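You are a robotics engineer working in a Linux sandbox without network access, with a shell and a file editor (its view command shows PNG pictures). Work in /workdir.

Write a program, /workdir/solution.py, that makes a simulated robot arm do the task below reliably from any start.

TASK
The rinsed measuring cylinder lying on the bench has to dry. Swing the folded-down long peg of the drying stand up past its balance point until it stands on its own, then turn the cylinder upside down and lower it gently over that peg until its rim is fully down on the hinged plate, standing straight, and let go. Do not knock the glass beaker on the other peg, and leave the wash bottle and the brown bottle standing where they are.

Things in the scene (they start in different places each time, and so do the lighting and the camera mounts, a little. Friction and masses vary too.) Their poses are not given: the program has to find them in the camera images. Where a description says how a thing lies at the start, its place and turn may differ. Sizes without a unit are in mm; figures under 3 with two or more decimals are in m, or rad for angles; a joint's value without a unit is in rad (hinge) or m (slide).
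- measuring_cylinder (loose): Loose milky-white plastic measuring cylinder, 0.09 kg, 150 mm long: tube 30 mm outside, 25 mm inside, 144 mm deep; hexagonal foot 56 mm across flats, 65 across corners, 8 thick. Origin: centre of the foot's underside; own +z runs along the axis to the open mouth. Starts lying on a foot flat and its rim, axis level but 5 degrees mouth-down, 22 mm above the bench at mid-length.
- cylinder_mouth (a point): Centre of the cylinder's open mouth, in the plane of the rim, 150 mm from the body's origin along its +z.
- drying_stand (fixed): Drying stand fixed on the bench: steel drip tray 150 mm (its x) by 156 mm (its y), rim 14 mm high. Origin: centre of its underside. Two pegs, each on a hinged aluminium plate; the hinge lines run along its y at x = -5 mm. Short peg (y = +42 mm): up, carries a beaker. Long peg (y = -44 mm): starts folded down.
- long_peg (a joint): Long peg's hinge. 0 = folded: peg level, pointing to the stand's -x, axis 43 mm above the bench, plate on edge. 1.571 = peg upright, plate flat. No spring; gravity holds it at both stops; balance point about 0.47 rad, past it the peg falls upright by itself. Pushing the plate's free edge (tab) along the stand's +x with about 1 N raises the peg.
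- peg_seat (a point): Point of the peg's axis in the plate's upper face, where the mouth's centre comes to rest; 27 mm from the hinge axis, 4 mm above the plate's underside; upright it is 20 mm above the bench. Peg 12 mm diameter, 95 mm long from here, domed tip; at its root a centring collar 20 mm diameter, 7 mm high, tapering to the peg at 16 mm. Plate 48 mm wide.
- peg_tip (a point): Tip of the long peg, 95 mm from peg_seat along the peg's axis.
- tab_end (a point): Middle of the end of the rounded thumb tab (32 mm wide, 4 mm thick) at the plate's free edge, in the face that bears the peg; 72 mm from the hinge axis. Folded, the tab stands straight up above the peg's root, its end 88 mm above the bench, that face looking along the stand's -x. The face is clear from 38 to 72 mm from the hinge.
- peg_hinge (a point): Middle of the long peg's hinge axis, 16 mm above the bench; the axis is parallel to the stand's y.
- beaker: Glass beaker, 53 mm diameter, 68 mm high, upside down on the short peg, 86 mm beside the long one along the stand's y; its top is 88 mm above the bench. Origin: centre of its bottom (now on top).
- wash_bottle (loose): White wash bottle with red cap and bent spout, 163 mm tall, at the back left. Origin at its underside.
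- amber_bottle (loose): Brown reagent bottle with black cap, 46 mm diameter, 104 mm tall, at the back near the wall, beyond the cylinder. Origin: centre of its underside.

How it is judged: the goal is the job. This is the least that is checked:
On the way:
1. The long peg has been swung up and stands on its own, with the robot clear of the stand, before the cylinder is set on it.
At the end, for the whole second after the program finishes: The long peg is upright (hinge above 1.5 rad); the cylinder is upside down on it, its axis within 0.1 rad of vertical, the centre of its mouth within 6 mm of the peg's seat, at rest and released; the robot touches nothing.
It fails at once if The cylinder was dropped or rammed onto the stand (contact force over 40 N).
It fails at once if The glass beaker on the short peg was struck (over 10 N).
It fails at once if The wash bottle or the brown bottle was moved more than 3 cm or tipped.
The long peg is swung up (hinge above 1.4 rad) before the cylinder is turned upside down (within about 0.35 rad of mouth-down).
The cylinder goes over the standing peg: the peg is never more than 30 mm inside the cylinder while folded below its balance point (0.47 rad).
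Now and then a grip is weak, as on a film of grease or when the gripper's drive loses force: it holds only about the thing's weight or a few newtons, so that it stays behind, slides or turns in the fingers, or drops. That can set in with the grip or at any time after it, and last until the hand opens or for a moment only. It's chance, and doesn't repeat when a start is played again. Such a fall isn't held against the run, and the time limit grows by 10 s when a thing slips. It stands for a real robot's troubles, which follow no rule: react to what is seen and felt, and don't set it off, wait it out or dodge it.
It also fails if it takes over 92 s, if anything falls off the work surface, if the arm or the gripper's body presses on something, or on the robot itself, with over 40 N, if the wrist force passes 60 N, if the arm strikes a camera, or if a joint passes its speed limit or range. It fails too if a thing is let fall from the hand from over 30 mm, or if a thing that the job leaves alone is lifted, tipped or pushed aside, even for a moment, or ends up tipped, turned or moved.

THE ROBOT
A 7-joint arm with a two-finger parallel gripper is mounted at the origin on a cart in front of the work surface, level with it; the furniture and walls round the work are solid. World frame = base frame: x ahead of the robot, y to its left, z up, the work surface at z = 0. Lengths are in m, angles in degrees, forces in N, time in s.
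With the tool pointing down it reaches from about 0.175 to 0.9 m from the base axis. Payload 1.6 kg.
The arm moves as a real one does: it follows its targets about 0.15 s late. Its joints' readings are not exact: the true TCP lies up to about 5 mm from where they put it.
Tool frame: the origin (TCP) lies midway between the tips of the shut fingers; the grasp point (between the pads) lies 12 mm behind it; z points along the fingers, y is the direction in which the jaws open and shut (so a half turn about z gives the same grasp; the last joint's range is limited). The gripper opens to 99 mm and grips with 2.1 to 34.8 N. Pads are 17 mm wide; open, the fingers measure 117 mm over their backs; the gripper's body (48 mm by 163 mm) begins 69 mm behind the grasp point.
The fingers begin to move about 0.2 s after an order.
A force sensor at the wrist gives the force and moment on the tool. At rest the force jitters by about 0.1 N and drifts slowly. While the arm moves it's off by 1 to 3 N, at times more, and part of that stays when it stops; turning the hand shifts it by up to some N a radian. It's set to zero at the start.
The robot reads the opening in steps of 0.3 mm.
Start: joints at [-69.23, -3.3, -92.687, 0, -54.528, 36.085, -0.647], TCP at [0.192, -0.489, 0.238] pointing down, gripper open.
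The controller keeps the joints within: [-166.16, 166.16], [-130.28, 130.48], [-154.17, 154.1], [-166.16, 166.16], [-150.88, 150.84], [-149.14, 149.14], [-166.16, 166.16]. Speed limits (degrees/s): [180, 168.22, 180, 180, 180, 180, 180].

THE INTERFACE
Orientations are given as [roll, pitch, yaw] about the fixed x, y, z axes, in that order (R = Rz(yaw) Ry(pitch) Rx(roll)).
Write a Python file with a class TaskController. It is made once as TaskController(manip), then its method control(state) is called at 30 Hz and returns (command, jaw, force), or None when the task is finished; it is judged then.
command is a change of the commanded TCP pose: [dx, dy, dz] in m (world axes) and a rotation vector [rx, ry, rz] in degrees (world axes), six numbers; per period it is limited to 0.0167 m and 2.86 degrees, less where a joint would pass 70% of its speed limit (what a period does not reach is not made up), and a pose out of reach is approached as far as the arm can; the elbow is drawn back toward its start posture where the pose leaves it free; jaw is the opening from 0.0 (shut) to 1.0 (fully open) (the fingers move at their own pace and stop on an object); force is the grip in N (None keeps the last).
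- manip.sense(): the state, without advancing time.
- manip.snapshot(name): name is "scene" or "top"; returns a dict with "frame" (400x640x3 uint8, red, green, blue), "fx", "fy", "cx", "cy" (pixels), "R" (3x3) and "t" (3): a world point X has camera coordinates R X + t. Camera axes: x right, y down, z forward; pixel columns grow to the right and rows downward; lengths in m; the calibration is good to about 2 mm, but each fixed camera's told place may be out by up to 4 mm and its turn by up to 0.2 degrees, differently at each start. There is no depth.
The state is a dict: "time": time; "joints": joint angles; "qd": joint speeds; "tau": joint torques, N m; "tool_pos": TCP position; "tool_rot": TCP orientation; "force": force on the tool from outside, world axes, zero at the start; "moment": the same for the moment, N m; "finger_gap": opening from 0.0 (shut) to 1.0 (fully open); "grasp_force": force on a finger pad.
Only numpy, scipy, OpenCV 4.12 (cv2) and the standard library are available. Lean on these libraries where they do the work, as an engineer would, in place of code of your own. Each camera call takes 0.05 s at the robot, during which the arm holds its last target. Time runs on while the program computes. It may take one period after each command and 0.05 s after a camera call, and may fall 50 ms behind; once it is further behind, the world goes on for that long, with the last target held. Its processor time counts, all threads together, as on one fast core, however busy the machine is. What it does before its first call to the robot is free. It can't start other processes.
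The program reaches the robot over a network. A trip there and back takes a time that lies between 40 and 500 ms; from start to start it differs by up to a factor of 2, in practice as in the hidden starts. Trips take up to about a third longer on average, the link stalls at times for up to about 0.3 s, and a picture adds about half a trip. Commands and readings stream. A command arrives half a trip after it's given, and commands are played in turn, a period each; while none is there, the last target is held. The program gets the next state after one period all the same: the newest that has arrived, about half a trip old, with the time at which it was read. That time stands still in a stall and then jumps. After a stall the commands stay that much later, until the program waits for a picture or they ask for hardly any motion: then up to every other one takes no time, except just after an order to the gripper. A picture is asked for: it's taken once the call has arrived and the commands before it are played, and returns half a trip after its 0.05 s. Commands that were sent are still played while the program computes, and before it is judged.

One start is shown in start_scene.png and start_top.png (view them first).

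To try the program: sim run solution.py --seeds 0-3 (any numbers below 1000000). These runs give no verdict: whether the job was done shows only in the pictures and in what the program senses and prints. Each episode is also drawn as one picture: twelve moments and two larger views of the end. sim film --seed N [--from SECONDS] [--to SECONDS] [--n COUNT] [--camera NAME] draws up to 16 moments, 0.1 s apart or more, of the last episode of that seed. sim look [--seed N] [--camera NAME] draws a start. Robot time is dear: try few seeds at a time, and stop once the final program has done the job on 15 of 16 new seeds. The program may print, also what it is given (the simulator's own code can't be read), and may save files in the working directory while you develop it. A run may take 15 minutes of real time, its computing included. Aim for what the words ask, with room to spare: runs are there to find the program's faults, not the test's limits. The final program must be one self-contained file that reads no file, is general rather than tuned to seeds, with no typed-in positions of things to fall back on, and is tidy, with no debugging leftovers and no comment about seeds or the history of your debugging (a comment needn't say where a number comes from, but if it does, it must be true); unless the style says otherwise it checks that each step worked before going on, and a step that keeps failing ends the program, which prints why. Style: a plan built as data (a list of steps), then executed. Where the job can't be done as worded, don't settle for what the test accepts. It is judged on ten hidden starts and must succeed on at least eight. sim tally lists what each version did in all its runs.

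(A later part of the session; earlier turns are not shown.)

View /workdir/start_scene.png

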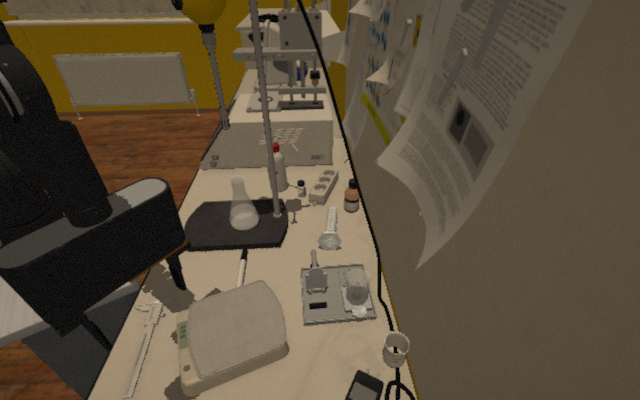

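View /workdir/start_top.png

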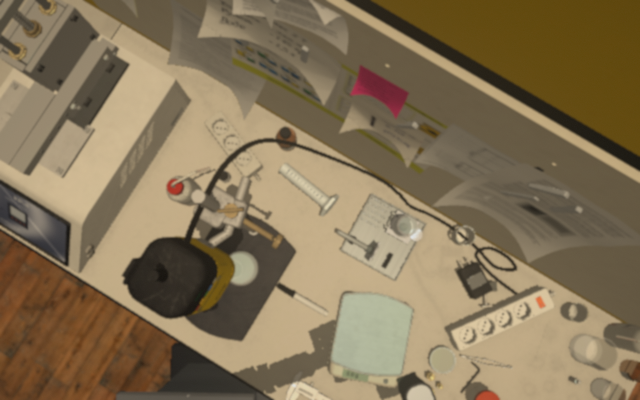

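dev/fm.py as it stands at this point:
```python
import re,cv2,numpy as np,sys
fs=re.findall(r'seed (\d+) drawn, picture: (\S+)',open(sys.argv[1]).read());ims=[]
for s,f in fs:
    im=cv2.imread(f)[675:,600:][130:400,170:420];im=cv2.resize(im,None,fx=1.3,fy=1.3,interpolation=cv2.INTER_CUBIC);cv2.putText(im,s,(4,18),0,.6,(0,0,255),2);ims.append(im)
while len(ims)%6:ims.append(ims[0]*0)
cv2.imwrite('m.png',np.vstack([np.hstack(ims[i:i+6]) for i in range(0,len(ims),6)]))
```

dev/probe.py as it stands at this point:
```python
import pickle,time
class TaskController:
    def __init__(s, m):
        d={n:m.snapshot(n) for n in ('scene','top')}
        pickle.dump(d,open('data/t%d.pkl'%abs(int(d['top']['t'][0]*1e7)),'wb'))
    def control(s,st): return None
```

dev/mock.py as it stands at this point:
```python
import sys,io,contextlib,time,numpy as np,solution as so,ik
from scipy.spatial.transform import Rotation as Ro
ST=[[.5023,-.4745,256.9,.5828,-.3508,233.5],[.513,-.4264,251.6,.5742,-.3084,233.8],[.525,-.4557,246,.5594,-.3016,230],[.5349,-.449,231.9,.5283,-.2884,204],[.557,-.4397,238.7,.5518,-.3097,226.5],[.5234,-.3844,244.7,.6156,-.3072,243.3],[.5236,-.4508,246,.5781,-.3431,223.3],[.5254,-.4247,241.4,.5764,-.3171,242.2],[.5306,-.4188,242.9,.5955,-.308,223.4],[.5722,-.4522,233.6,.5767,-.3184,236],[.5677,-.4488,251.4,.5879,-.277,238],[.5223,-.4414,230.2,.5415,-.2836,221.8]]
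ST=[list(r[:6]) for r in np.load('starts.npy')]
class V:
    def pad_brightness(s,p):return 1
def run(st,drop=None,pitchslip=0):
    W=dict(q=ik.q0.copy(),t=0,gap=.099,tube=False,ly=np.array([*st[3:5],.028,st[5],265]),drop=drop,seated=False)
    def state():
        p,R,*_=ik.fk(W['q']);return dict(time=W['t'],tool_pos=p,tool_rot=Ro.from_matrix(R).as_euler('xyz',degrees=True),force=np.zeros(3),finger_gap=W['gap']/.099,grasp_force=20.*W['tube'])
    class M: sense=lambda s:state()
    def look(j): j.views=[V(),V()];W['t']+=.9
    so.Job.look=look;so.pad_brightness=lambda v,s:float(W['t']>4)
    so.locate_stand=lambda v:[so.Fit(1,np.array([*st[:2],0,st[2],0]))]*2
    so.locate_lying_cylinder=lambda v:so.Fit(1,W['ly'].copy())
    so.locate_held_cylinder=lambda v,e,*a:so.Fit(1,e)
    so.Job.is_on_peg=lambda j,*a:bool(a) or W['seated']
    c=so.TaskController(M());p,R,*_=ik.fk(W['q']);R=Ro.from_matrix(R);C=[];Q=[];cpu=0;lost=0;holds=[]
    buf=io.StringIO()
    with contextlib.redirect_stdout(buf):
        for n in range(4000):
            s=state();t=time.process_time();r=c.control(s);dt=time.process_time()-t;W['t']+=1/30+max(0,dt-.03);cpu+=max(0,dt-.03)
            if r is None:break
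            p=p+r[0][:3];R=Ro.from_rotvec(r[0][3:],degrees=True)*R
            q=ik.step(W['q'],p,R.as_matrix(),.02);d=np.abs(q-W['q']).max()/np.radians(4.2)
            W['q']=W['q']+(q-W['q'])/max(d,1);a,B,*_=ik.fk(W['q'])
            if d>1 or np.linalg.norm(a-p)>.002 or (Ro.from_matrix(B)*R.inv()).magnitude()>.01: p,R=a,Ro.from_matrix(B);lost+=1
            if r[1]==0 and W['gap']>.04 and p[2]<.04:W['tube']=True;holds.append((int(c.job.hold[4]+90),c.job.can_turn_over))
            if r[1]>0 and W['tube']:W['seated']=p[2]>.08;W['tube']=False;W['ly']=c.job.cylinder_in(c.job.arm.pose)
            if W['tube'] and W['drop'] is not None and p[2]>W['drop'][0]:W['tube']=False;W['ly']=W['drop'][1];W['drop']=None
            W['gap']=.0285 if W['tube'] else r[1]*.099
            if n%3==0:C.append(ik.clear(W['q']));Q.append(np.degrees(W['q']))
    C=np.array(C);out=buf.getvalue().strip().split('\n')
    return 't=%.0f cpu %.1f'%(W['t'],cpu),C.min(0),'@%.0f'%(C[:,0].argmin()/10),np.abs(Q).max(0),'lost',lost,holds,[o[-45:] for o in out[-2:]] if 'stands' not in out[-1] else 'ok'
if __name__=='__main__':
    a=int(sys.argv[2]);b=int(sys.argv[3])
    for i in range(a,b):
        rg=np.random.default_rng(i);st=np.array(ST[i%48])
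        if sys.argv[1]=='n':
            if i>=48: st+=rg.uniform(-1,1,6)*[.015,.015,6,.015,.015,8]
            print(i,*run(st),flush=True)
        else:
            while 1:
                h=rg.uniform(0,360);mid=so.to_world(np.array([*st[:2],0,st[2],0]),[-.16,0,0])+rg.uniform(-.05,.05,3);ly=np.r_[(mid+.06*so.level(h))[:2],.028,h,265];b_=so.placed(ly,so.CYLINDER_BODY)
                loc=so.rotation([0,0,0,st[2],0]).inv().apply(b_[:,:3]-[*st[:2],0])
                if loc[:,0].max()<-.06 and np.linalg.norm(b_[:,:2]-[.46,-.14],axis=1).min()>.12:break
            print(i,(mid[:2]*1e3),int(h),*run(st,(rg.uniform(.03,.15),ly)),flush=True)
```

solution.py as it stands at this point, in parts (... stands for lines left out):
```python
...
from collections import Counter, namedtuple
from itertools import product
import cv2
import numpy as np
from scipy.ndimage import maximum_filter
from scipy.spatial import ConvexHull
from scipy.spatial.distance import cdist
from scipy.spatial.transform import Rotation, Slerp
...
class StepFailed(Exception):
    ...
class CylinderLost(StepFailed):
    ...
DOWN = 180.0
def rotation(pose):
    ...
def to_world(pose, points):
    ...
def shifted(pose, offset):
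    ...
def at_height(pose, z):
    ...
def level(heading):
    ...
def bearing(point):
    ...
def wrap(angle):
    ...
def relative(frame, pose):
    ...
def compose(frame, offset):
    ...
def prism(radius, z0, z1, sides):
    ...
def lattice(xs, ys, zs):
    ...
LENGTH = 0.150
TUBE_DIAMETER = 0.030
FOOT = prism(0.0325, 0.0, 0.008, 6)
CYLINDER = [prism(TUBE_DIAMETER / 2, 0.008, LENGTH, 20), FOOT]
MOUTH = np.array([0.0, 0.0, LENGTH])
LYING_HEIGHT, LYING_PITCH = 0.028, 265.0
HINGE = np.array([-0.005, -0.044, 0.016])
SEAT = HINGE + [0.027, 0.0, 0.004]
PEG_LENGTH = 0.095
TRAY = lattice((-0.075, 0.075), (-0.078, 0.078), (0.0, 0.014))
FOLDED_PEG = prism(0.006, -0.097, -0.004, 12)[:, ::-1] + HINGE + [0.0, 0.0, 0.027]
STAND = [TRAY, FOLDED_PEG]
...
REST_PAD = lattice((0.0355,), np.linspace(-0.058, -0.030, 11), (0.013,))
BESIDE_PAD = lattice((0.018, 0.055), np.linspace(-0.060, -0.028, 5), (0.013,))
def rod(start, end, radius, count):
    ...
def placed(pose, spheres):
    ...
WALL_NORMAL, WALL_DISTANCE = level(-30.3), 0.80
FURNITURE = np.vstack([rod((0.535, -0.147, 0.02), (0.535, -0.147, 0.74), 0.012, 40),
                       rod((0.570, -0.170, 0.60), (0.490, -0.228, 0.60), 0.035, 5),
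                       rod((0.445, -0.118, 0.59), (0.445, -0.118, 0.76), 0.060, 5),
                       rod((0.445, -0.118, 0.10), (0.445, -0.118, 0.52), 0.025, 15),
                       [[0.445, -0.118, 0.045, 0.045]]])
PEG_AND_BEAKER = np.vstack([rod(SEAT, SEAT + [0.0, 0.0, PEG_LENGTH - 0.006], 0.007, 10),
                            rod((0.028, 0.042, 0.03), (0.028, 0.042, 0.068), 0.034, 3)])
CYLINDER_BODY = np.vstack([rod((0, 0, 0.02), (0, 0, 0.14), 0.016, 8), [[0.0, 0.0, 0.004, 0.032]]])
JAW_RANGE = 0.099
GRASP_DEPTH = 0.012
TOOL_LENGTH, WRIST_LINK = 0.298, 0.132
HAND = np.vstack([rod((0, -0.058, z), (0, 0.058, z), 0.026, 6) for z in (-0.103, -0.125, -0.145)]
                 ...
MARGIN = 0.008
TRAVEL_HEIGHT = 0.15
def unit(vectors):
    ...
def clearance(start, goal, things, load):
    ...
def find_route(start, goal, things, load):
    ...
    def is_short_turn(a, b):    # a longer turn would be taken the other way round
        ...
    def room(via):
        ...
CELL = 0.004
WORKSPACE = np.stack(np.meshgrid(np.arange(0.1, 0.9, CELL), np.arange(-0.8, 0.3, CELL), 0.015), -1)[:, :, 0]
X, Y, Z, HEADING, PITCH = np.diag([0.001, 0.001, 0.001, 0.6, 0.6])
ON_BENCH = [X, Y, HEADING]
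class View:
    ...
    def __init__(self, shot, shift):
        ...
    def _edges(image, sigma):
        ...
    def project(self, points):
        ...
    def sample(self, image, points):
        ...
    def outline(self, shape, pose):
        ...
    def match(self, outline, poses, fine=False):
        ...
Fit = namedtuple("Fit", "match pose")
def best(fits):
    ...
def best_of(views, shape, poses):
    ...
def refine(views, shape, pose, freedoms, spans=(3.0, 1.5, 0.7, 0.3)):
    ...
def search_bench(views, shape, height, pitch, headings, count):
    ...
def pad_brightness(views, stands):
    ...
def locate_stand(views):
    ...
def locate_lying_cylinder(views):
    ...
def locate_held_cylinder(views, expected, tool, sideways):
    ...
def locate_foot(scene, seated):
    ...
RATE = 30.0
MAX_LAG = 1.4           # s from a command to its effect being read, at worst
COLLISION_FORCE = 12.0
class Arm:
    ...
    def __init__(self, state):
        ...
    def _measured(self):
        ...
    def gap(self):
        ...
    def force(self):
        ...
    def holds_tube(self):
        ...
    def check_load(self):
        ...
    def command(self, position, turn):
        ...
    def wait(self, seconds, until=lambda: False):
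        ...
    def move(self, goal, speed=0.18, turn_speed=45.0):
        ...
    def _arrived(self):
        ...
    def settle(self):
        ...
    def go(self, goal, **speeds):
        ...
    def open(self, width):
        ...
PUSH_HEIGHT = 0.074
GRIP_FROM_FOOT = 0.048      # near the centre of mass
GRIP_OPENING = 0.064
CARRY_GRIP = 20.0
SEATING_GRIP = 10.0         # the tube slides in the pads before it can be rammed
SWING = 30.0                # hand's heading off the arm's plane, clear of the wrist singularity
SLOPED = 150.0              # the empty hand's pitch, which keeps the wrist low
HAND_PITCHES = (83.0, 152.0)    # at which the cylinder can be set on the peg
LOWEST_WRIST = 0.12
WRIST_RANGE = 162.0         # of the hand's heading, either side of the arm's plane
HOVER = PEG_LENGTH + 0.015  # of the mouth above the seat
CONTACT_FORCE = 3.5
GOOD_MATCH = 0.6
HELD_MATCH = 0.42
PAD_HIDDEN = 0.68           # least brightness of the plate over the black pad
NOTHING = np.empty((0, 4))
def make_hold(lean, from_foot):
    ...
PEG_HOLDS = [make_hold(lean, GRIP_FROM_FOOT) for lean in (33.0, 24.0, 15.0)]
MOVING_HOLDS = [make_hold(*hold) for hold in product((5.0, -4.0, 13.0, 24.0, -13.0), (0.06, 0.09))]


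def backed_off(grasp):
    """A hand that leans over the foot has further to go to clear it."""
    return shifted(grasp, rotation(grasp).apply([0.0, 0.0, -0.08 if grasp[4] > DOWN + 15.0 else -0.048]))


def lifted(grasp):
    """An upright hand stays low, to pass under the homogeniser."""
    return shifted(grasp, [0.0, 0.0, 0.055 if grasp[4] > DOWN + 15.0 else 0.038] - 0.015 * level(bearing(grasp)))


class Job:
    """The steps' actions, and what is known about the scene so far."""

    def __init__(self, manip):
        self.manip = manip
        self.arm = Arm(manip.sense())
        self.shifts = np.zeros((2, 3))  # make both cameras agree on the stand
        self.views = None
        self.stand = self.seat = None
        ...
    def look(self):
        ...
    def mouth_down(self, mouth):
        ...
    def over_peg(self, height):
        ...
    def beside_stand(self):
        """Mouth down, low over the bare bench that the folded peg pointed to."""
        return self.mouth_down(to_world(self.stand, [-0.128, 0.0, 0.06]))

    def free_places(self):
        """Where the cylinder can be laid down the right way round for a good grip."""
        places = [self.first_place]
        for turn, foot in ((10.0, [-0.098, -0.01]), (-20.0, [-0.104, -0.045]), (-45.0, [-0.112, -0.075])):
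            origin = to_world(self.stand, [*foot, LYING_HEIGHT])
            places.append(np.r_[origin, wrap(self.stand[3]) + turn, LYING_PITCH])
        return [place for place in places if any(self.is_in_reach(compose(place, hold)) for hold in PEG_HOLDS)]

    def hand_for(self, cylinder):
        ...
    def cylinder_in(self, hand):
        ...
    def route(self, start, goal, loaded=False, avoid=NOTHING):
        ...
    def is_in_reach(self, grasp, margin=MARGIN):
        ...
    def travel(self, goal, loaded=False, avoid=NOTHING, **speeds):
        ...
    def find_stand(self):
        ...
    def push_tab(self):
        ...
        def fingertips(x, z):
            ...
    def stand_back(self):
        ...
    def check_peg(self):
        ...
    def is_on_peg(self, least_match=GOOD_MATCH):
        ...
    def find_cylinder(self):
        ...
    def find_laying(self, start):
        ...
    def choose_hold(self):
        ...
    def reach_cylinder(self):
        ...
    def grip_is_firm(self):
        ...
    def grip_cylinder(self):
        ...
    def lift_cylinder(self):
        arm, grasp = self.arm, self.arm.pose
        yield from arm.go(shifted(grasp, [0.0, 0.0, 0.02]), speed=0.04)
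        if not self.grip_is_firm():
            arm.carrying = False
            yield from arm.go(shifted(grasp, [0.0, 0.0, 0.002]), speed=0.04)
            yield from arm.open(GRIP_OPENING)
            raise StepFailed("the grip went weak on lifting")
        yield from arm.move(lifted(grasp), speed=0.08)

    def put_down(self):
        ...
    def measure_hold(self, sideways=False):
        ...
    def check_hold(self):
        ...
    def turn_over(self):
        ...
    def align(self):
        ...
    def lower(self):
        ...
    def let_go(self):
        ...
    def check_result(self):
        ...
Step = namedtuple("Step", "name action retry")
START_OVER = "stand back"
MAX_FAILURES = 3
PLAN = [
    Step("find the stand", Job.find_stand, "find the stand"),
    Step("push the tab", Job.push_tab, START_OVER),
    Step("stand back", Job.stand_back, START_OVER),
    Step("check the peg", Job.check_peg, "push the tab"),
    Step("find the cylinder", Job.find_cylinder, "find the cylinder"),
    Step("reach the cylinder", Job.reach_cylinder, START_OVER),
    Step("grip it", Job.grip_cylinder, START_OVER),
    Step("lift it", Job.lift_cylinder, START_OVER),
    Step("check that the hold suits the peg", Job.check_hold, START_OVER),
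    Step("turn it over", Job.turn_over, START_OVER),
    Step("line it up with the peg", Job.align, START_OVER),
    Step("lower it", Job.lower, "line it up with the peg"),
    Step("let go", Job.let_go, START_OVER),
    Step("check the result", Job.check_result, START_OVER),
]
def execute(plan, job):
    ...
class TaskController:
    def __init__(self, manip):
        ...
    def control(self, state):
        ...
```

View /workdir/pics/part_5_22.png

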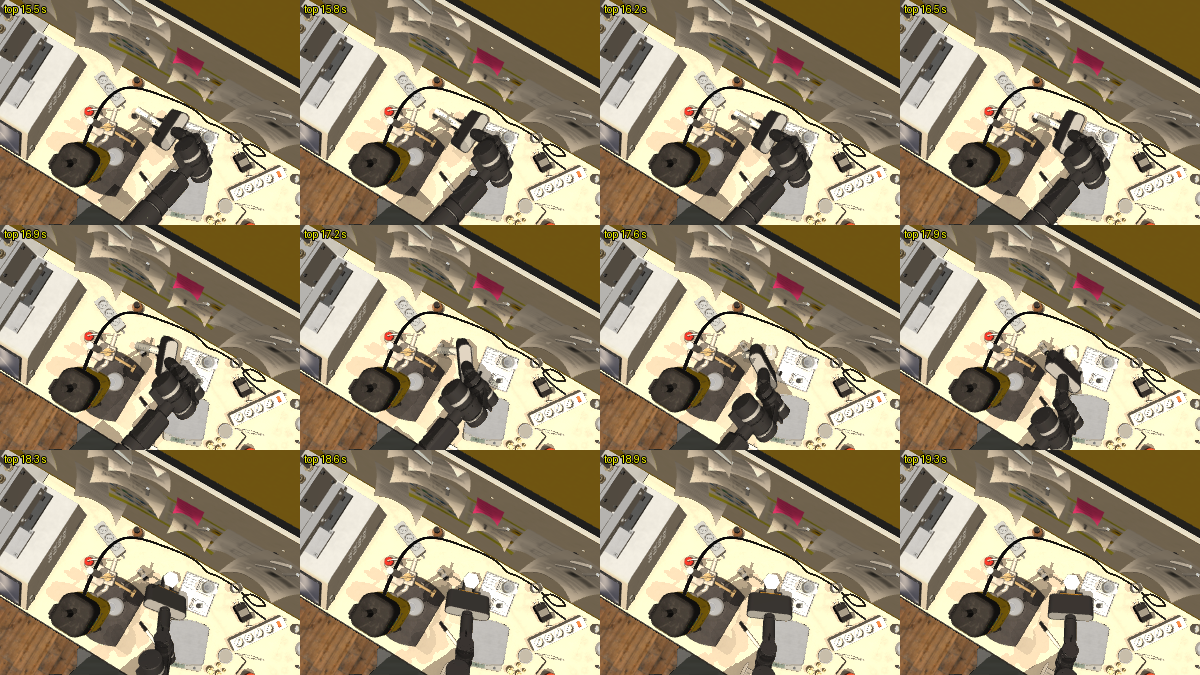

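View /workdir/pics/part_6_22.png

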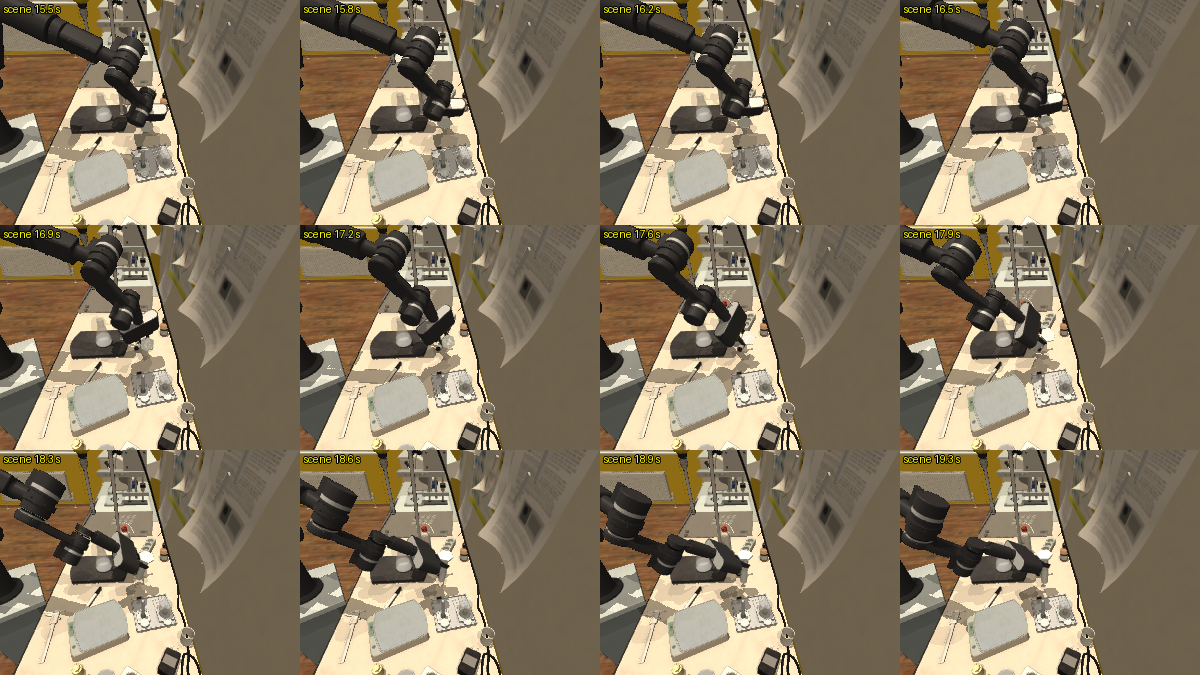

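```bash
cd /workdir; cp dev/mock.py dev/ik.py dev/devtail.py dev/fm.py .; cat > vial.py <<'E'
import pickle,glob
from solution import *
np.set_printoptions(precision=0,suppress=True,linewidth=200)
R=np.load('starts.npy');ims=[];P=[]
xs,ys=np.arange(.56,.70,.001),np.arange(-.24,-.04,.001);g=np.stack(np.meshgrid(xs,ys,.045),-1)[:,:,0]
for f,r in zip(sorted(glob.glob('data/[st]*.pkl')),R):
    d=pickle.load(open(f,'rb'));v=View(d['scene'],np.zeros(3));im=cv2.GaussianBlur(v.sample(v.grey,g),(0,0),4);j,i=np.unravel_index(im.argmin(),im.shape);p=g[j,i];P.append(p)
    ly=np.r_[r[3:5],.028,r[5],265];loc=rotation(ly).inv().apply(p-ly[:3]);print(p[:2]*1e3,'lat,along',loc[1:]*1e3,end=' | ')
    c=v.project(p).astype(int);t=cv2.resize(d['scene']['frame'][c[1]-15:c[1]+35,c[0]-20:c[0]+20],None,fx=4,fy=4,interpolation=cv2.INTER_CUBIC)
    for z in(0,.05):cv2.circle(t,tuple(((v.project(np.r_[p[:2],z])-c+[20.5,15.5])*4).astype(int).tolist()),2,(255,0,0),-1)
    ims.append(t)
P=np.array(P);print(P.min(0)*1e3,P.max(0)*1e3);np.save('vial.npy',P)
cv2.imwrite('m.png',np.vstack([np.hstack(ims[i:i+12]) for i in range(0,48,12)])[:,:,::-1])
E
python3 vial.py
```

View /workdir/m.png

```text
[640. -73.] lat,along [-119.  255.] | [ 621. -154.] lat,along [-53. 151.] | [ 622. -121.] lat,along [-68. 177.] | [ 631. -115.] lat,along [-117.  162.] | [661. -71.] lat,along [-86. 244.] | [ 560. -119.] lat,along [-137.  139.] | [ 622. -136.] lat,along [-121.  172.] | [ 626. -121.] lat,along [-48. 195.] | [ 627. -123.] lat,along [-111.  149.] | [ 626. -108.] lat,along [-77. 200.] | [ 623. -113.] lat,along [-58. 156.] | [ 624. -130.] lat,along [-60. 162.] | [633. -76.] lat,along [-99. 208.] | [ 633. -146.] lat,along [-57. 151.] | [ 617. -153.] lat,along [-71. 143.] | [ 623. -142.] lat,along [-39. 230.] | [ 631. -105.] lat,along [-77. 156.] | [ 624. -141.] lat,along [-66. 186.] | [ 613. -142.] lat,along [-91. 262.] | [650. -96.] lat,along [-66. 253.] | [ 626. -134.] lat,along [-38. 171.] | [ 628. -125.] lat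,along [-55. 167.] | [ 630. -114.] lat,along [-101.  229.] | [ 624. -108.] lat,along [-104.  224.] | [ 618. -121.] lat,along [-91. 160.] | [ 635. -178.] lat,along [-12. 188.] | [ 628. -109.] lat,along [-54. 208.] | [ 619. -122.] lat,along [-65. 205.] | [ 618. -146.] lat,along [-75. 143.] | [ 622. -115.] lat,along [-71. 178.] | [ 560. -117.] lat,along [-94. 152.] | [ 609. -168.] lat,along [-52. 179.] | [ 624. -106.] lat,along [-84. 206.] | [ 626. -111.] lat,along [-57. 189.] | [ 628. -156.] lat,along [-92. 197.] | [ 655. -173.] lat,along [-14. 196.] | [631. -91.] lat,along [-140.  181.] | [ 616. -116.] lat,along [-52. 188.] | [651. -94.] lat,along [-46. 201.] | [ 629. -135.] lat,along [-98. 202.] | [ 628. -153.] lat,along [-68. 206.] | [651. -83.] lat,along [-40. 271.] | [ 634. -163.] lat,along [-92. 157.] | [ 629. -113.] lat,along [-59. 175.] | [ 623. -127.] lat,along [-162.  223.] | [ 627. -142.] lat,along [-59. 151.] | [ 629. -118.] lat,along [-77. 168.] | [ 624. -141.] lat,along [-63. 172.] | [ 560. -178.   45.] [661. -71.  45.]
```

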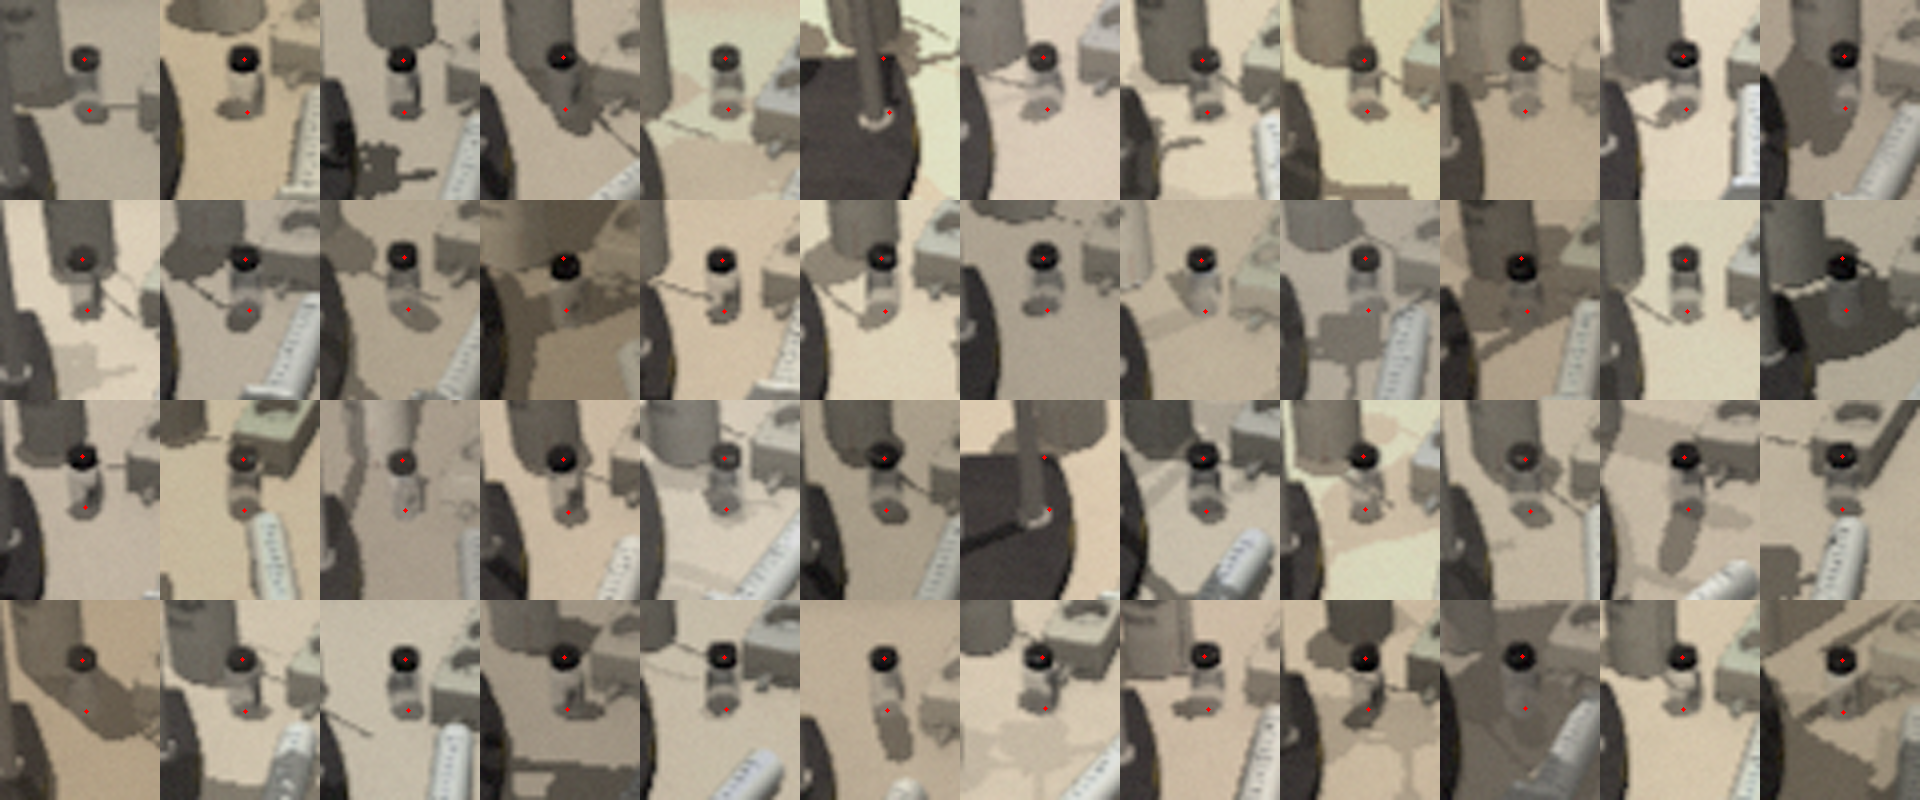

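```bash
cd /workdir; cat > opt.py <<'E'
from solution import *
R=np.load('starts.npy');rg=np.random.default_rng(0);S=[r[:6]+(k>0)*rg.uniform(-1,1,6)*[.012,.012,5,.012,.012,6] for k in range(3) for r in R];V=np.load('vial.npy')
pts=np.vstack(CYLINDER);hold=PEG_HOLDS[0];loc=to_world(relative(hold,np.zeros(5)),pts)
import solution as so; so.WALL_DISTANCE=2
for dz,back,mz,sx in[(.055,0,.06,-.128),(.08,0,.075,-.128),(.08,.02,.085,-.128),(.09,.02,.075,-.128),(.075,.02,.10,-.128),(.095,.02,.085,-.128),(.09,.03,.085,-.12),(.07,.02,.115,-.128)]:
    Z=[];C=[];Zn=[];P=[]
    for r in S:
        st=np.r_[r[:2],0,r[2],0];ly=np.r_[r[3:5],.028,r[5],265];g=compose(ly,hold);a=shifted(g,[0,0,dz]+back*level(g[3]));m=to_world(st,[sx,0,mz]);b=compose(np.r_[m+MOUTH,bearing(m)+30,180],hold)
        u=np.linspace(0,1,30);T=Slerp([0,1],Rotation.concatenate([rotation(a),rotation(b)]))(u).as_matrix();W=(loc@T.transpose(0,2,1)+np.linspace(a[:3],b[:3],30)[:,None]).reshape(-1,3)
        Z.append(W[:,2].min());C.append(clearance(a,b,NOTHING,NOTHING));P.append(clearance(g,a,placed(st,PEG_AND_BEAKER),NOTHING))
    print(dz,back,mz,sx,'lowest %.0f'%(1e3*min(Z)),'overhead',(1e3*np.sort(C)[[0,1,2,5,14,70]]).round(),'lift',(1e3*np.sort(P)[[0,3,6,10]]).round())
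E
python3 opt.py
```

```text
0.055 0 0.06 -0.128 lowest 41 overhead [19. 27. 28. 43. 47. 67.] lift [ 8. 34. 43. 49.]
0.08 0 0.075 -0.128 lowest 60 overhead [19. 27. 28. 42. 47. 65.] lift [ 8. 34. 43. 49.]
0.08 0.02 0.085 -0.128 lowest 66 overhead [23. 30. 31. 49. 55. 72.] lift [ 8. 34. 43. 50.]
0.09 0.02 0.075 -0.128 lowest 63 overhead [22. 30. 31. 49. 53. 72.] lift [ 8. 34. 43. 50.]
0.075 0.02 0.1 -0.128 lowest 72 overhead [22. 30. 31. 49. 54. 72.] lift [ 8. 34. 43. 50.]
0.095 0.02 0.085 -0.128 lowest 71 overhead [23. 30. 31. 48. 52. 70.] lift [ 8. 34. 43. 50.]
0.09 0.03 0.085 -0.12 lowest 70 overhead [30. 37. 38. 55. 59. 77.] lift [ 8. 33. 43. 50.]
0.07 0.02 0.115 -0.128 lowest 69 overhead [23. 30. 31. 49. 53. 71.] lift [ 8. 34. 43. 50.]
```

```bash
cd /workdir; python3 - <<'E'
s=open('solution.py').read()
def rep(a,b):
    global s
    assert s.count(a)==1,a
    s=s.replace(a,b)
def cut(a,b,new):
    global s
    i=s.index(a);j=s.index(b,i);s=s[:i]+new+s[j:]
cut("def lifted(grasp)","class Job",'''def lifted(grasp):
    """High enough for the mouth to swing over the small things on the bench. An
    upright hand has to stay lower, to pass under the homogeniser."""
    if grasp[4] > DOWN + 5.0:
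        return shifted(grasp, [0.0, 0.0, 0.09] + 0.025 * level(grasp[3]))
    return shifted(grasp, [0.0, 0.0, 0.038] - 0.015 * level(bearing(grasp)))


''')
rep("[-0.128, 0.0, 0.06]","[-0.125, 0.0, 0.095]")
rep("Mouth down, low over the bare bench","Mouth down, over the bare bench")
rep("((10.0, [-0.098, -0.01]), (-20.0, [-0.104, -0.045]), (-45.0, [-0.112, -0.075]))","((-20.0, [-0.104, -0.045]), (-45.0, [-0.112, -0.075]))")
rep("arm.move(lifted(grasp), speed=0.08)","arm.move(lifted(grasp), speed=0.1)")
open('solution.py','w').write(s)
E
export OMP_NUM_THREADS=1; sed -i 's/in\[(.055,0.*\]:$/in[(.09,.025,.095,-.125)]:/' opt.py; python3 opt.py
for k in 0 1 2 3; do python3 mock.py n $((k*36)) $((k*36+36)) > o$k.txt 2>&1 & done; wait; cat o[0-3].txt | grep -v "lost 0 \[(33, True)\] ok"; cat o[0-3].txt | sed 's/\[/ /g;s/\]/ /g' | awk '{print $5,$6,$7,$1}' | sort -n | head -4
sed -i 's/rg.uniform(.03,.15)/rg.uniform(.03,.18)/' mock.py; for k in 0 1 2 3; do python3 mock.py d $((k*16)) $((k*16+16)) > o$k.txt 2>&1 & done; wait; cat o[0-3].txt | grep -c ok$;  cat o[0-3].txt | grep -v ok$ | grep -v "no room"
```

```text
0.09 0.025 0.095 -0.125 lowest 76 overhead [25. 33. 34. 50. 55. 72.] lift [ 8. 34. 43. 50.]
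18 t=35 cpu 0.0 [ 70. 119. 106.  76.] @14 [ 83.  15. 137.  93.  55.  36. 128.] lost 0 [(24, True)] ok
53 t=37 cpu 0.1 [  6. -22.  11.  76.] @16 [ 86.  34. 145.  90.  55.  39. 128.] lost 8 [(24, True)] ok
66 t=35 cpu 0.0 [ 69. 101.  86.  76.] @15 [ 81.  15. 137.  93.  55.  36. 128.] lost 0 [(24, True)] ok
115 t=14 cpu 0.0 [108. 152. 154. 131.] @2 [ 69.  11. 116.  19.  55.  36.  37.] lost 0 [] ['is no room to grip the cylinder where it lies', "iving up: 'reach the cylinder' keeps failing."]
6. -22. 11. 53
25. -18. 16. 101
27. 32. 81. 64
29. -12. 27. 5
44
```

```bash
cd /workdir; sim run solution.py --seeds 22 > f22.txt; cat f22.txt; sim tally | tail -1
```

```text
seed 22: ran (37.51 s, 0.73 s of it while the program computed)
  peaks (forces smoothed over 0.04 s; joint_speed as a share of its limit): {'wrist_N': 9.68, 'joint_speed': 0.44}
  printed:
    The cylinder stands on the peg.
seed 22 drawn, picture: /workdir/pics/film_102_22.png
1 run
version 18, solution.py as it stands: 1 runs, on seeds 22; peak wrist force 10 N, highest fall 0 mm, largest shift of a thing to be left alone 4 mm
```

```bash
cd /workdir; cat solution.py devtail.py > dev.py; cat >> dev.py <<'E'
def _peek(job):
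    yield from job.arm.wait(.1); job.look()
def _stop(job):
    yield from job.arm.wait(.1); job.done=True
PLAN=PLAN[:6]+[Step('p',_peek,'p'),PLAN[6],Step('p',_peek,'p'),PLAN[7],Step('p',_peek,'p'),PLAN[9],Step('p',_stop,'p')]
E
rm -f data/r_*; sim run dev.py --seeds 22 | tail -5; sim tally | tail -1; python3 - <<'E'
import pickle,glob,cv2,numpy as np
from solution import *
d=pickle.load(open(glob.glob('data/r_*')[0],'rb'));rows=[[],[]]
for i,(n,s) in enumerate(d['shots']):
    c=View(s,np.zeros(3)).project(np.array([.62,-.2,.03])).astype(int)
    t=cv2.resize(s['frame'][c[1]-30:c[1]+40,c[0]-22:c[0]+32],None,fx=5,fy=5,interpolation=cv2.INTER_CUBIC);t[::50,::3]=(255,0,0);t[::3,::50]=(255,0,0);rows[i%2].append(t)
cv2.imwrite('m.png',np.vstack([np.hstack(r) for r in rows])[:,:,::-1])
E
```

View /workdir/m.png

```text
    21.9 held m=0.67 [-5.4  2.1 -4.6  0.   0.2] mouth [ 89.  122.8  70.4] pitch 180.2 F [ 2.4 -0.8 -0.4]
    The cylinder stands on the peg.
    data/r_4994_4755.pkl find@0 push@0 stand@6 check@8 find@8 reach@9 grip@14 lift@15 turn@17
seed 22 drawn, picture: /workdir/pics/film_103_22.png
1 run
version 19, dev.py: 1 runs, on seeds 22; peak wrist force 1 N, highest fall 0 mm, largest shift of a thing to be left alone 4 mm
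```

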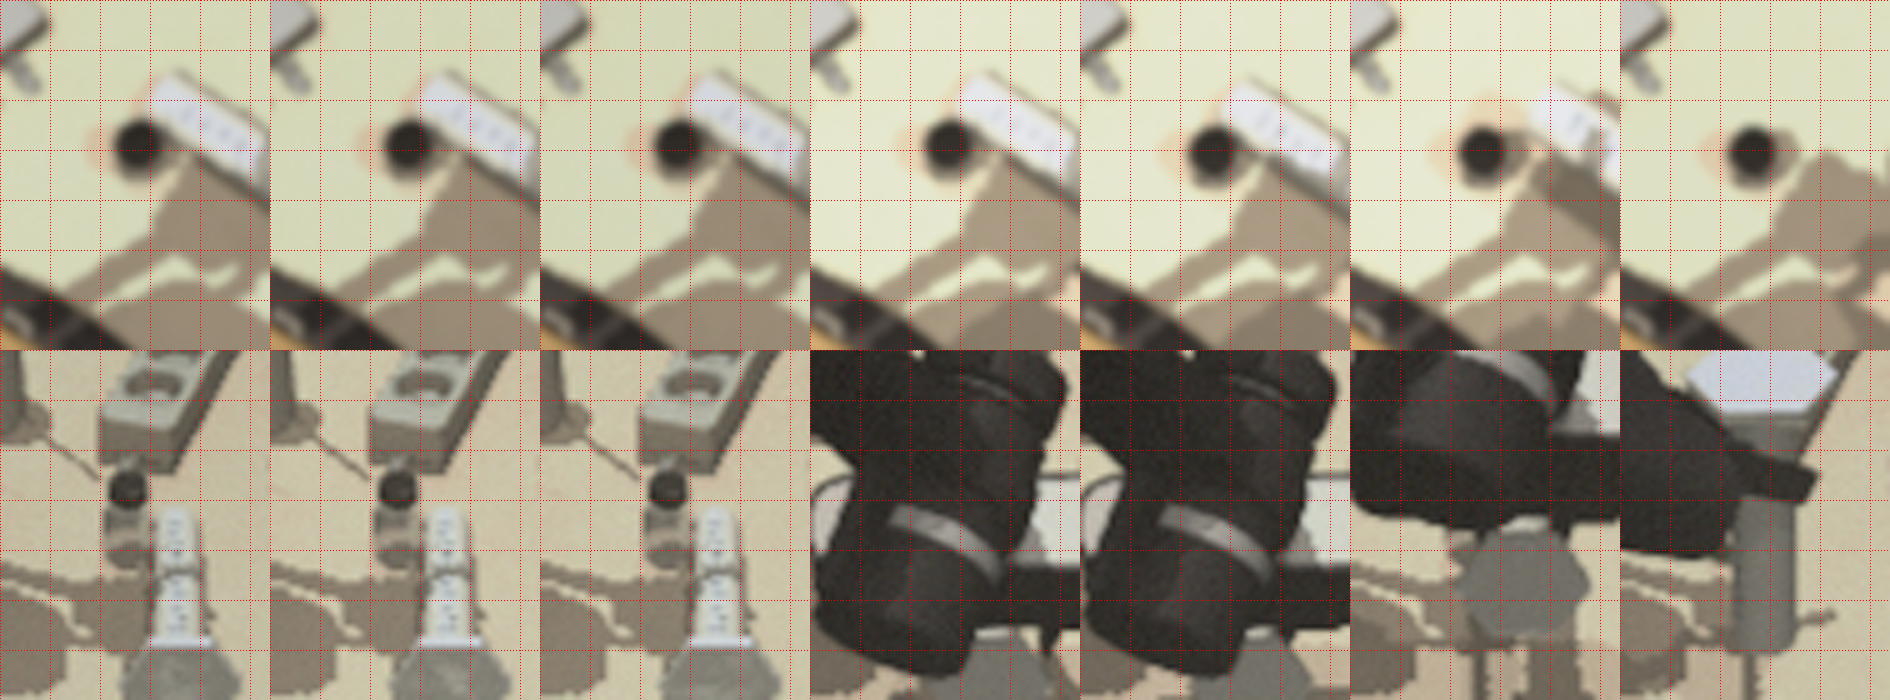

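```bash
cd /workdir; sim run solution.py --seeds 3000-3015 > final.txt; grep -v -E "drawn|printed" final.txt | sed 's/peaks.*limit)://' | paste -sd' ' | sed 's/seed /\nseed /g'; sim tally | tail -1; python3 fm.py final.txt
```

View /workdir/m.png

```text

seed 3000: ran (37.5 s, 0.59 s of it while the program computed)    {'wrist_N': 9.23, 'joint_speed': 0.43}     The cylinder stands on the peg. 
seed 3001: ran (38.66 s, 0.68 s of it while the program computed)    {'wrist_N': 10.51, 'joint_speed': 0.42}     The cylinder stands on the peg. 
seed 3002: ran (38.01 s, 0.64 s of it while the program computed)    {'wrist_N': 11.33, 'joint_speed': 0.44}     The cylinder stands on the peg. 
seed 3003: ran (38.58 s, 0.75 s of it while the program computed)    {'wrist_N': 10.65, 'joint_speed': 0.44}     The cylinder stands on the peg. 
seed 3004: ran (38.08 s, 0.8 s of it while the program computed)    {'wrist_N': 9.51, 'joint_speed': 0.45}     The cylinder stands on the peg. 
seed 3005: ran (37.66 s, 0.77 s of it while the program computed)    {'wrist_N': 7.17, 'joint_speed': 0.44}     The cylinder stands on the peg. 
seed 3006: ran (40.08 s, 0.8 s of it while the program computed)    {'wrist_N': 10.28, 'joint_speed': 0.44}     The cylinder stands on the peg. 
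seed 3007: ran (38.77 s, 0.82 s of it while the program computed)    {'wrist_N': 11.58, 'joint_speed': 0.44}     The cylinder stands on the peg. 
seed 3008: ran (37.1 s, 0.62 s of it while the program computed)    {'wrist_N': 9.43, 'joint_speed': 0.43}     The cylinder stands on the peg. 
seed 3009: ran (37.74 s, 0.61 s of it while the program computed)    {'wrist_N': 11.97, 'joint_speed': 0.42}     The cylinder stands on the peg. 
seed 3010: ran (15.82 s, 1.0 s of it while the program computed)    {'wrist_N': 0.94, 'joint_speed': 0.16}     9.1 s: 'reach the cylinder' failed: there is no room to grip the cylinder where it lies     11.2 s: 'reach the cylinder' failed: there is no room to grip the cylinder where it lies     13.5 s: 'reach the cylinder' failed: there is no room to grip the cylinder where it lies     Giving up: 'reach the cylinder' keeps failing. 
seed 3011: ran (38.81 s, 0.75 s of it while the program computed)    {'wrist_N': 1.7, 'joint_speed': 0.43}     The cylinder stands on the peg. 
seed 3012: ran (36.83 s, 0.65 s of it while the program computed)    {'wrist_N': 10.48, 'joint_speed': 0.43}     The cylinder stands on the peg. 
seed 3013: ran (38.18 s, 0.64 s of it while the program computed)    {'wrist_N': 11.86, 'joint_speed': 0.43}     The cylinder stands on the peg. 
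seed 3014: ran (39.27 s, 0.62 s of it while the program computed)    {'wrist_N': 12.2, 'joint_speed': 0.44}     The cylinder stands on the peg. 
seed 3015: ran (37.77 s, 0.83 s of it while the program computed)    {'wrist_N': 9.7, 'joint_speed': 0.44}     The cylinder stands on the peg. 16 run
version 19, dev.py: 1 runs, on seeds 22; peak wrist force 1 N, highest fall 0 mm, largest shift of a thing to be left alone 4 mm
```

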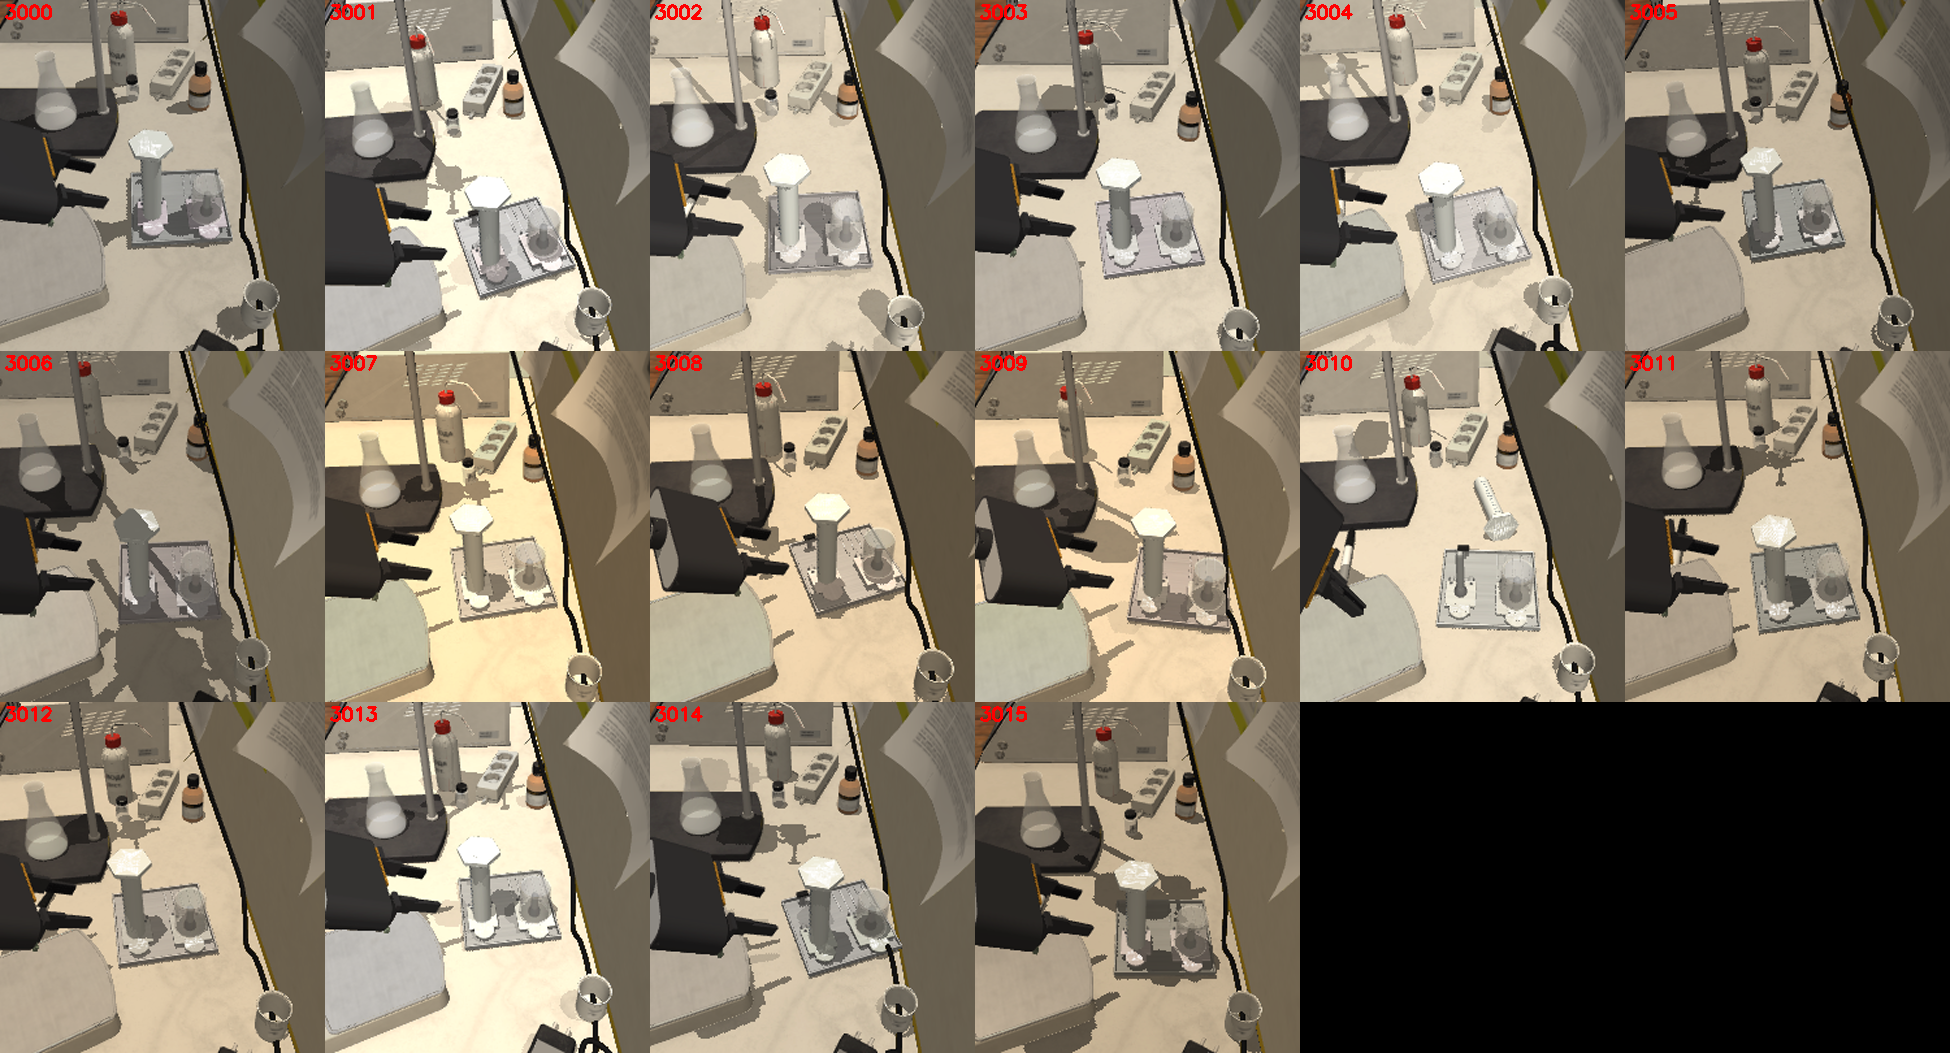

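```bash
cd /workdir; sim tally | grep "as it stands"; sim film --seed 3011 --from 20 --to 36 --n 9; mkdir -p data/old; mv data/t*.pkl data/old; sim run dev/probe.py --seeds 3010 | tail -1; python3 - <<'E'
import pickle,glob
from solution import *
import solution as so
d=pickle.load(open(glob.glob('data/t*.pkl')[0],'rb'));V=[View(d[n],np.zeros(3)) for n in('top','scene')];f=locate_stand(V);s=np.mean([x.pose for x in f],0)
c=locate_lying_cylinder([View(d[n],(s-x.pose)[:3]) for n,x in zip(('top','scene'),f)]);print(c)
for w in(.8,2):
    so.WALL_DISTANCE=w;print(w,[round(1e3*clearance(backed_off(g),g,placed(s,PEG_AND_BEAKER),NOTHING)) for g in(compose(c.pose,h) for h in PEG_HOLDS)])
E
mv *.txt m.png starts.npy vial.npy dev/; for f in *.py; do [ $f = solution.py ] || mv $f dev/; done; ls
```

View /workdir/pics/part_7_3011.png

```text
version 18, solution.py as it stands: 17 runs, on seeds 22,3000-3015; peak wrist force 12 N, highest fall 0 mm, largest shift of a thing to be left alone 4 mm
picture: /workdir/pics/part_7_3011.png
1 run
Fit(match=np.float64(0.9240997193234731), pose=array([ 6.1280e-01, -3.7480e-01,  2.8000e-02,  2.4858e+02,  2.6500e+02]))
0.8 [-10, -5, 1]
2 [77, 71, 40]
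data
dev
pics
solution.py
start_scene.png
start_top.png
```

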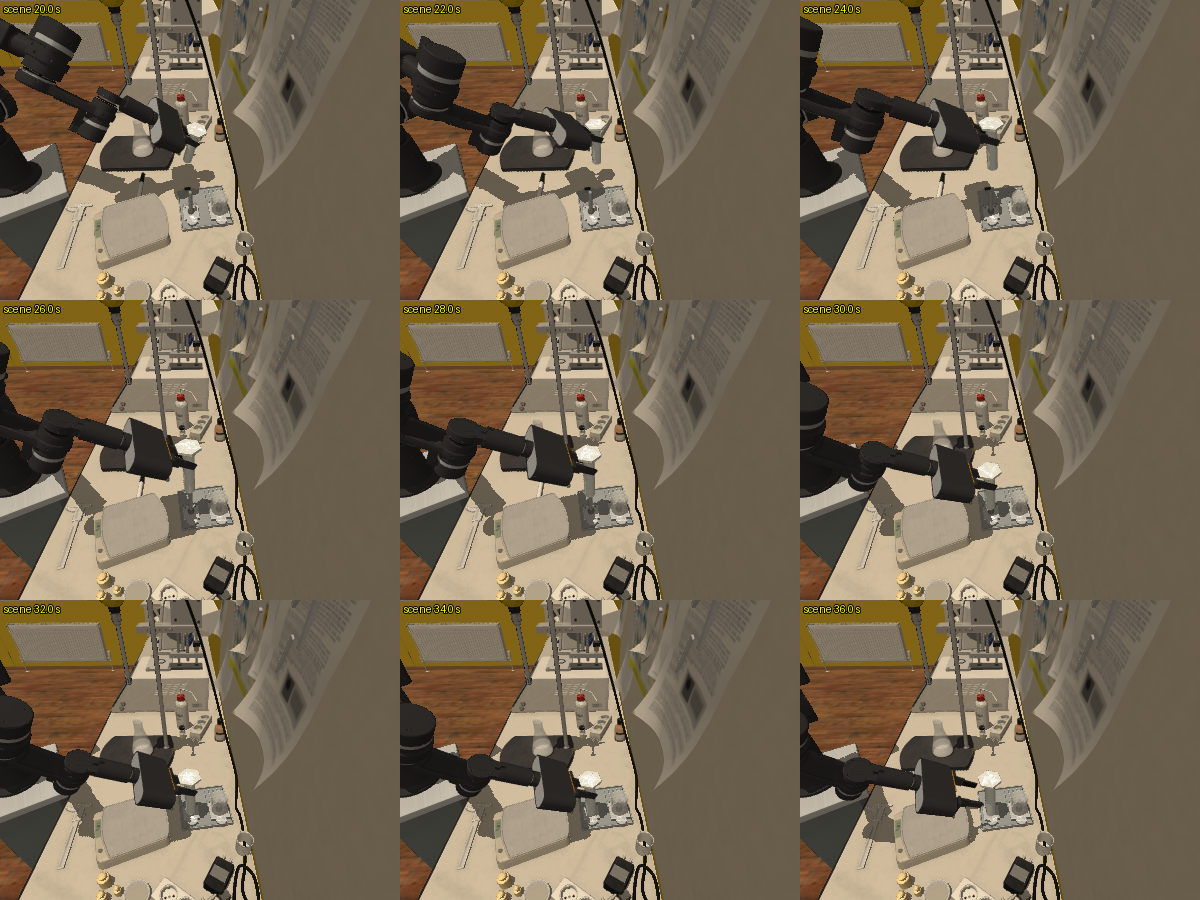

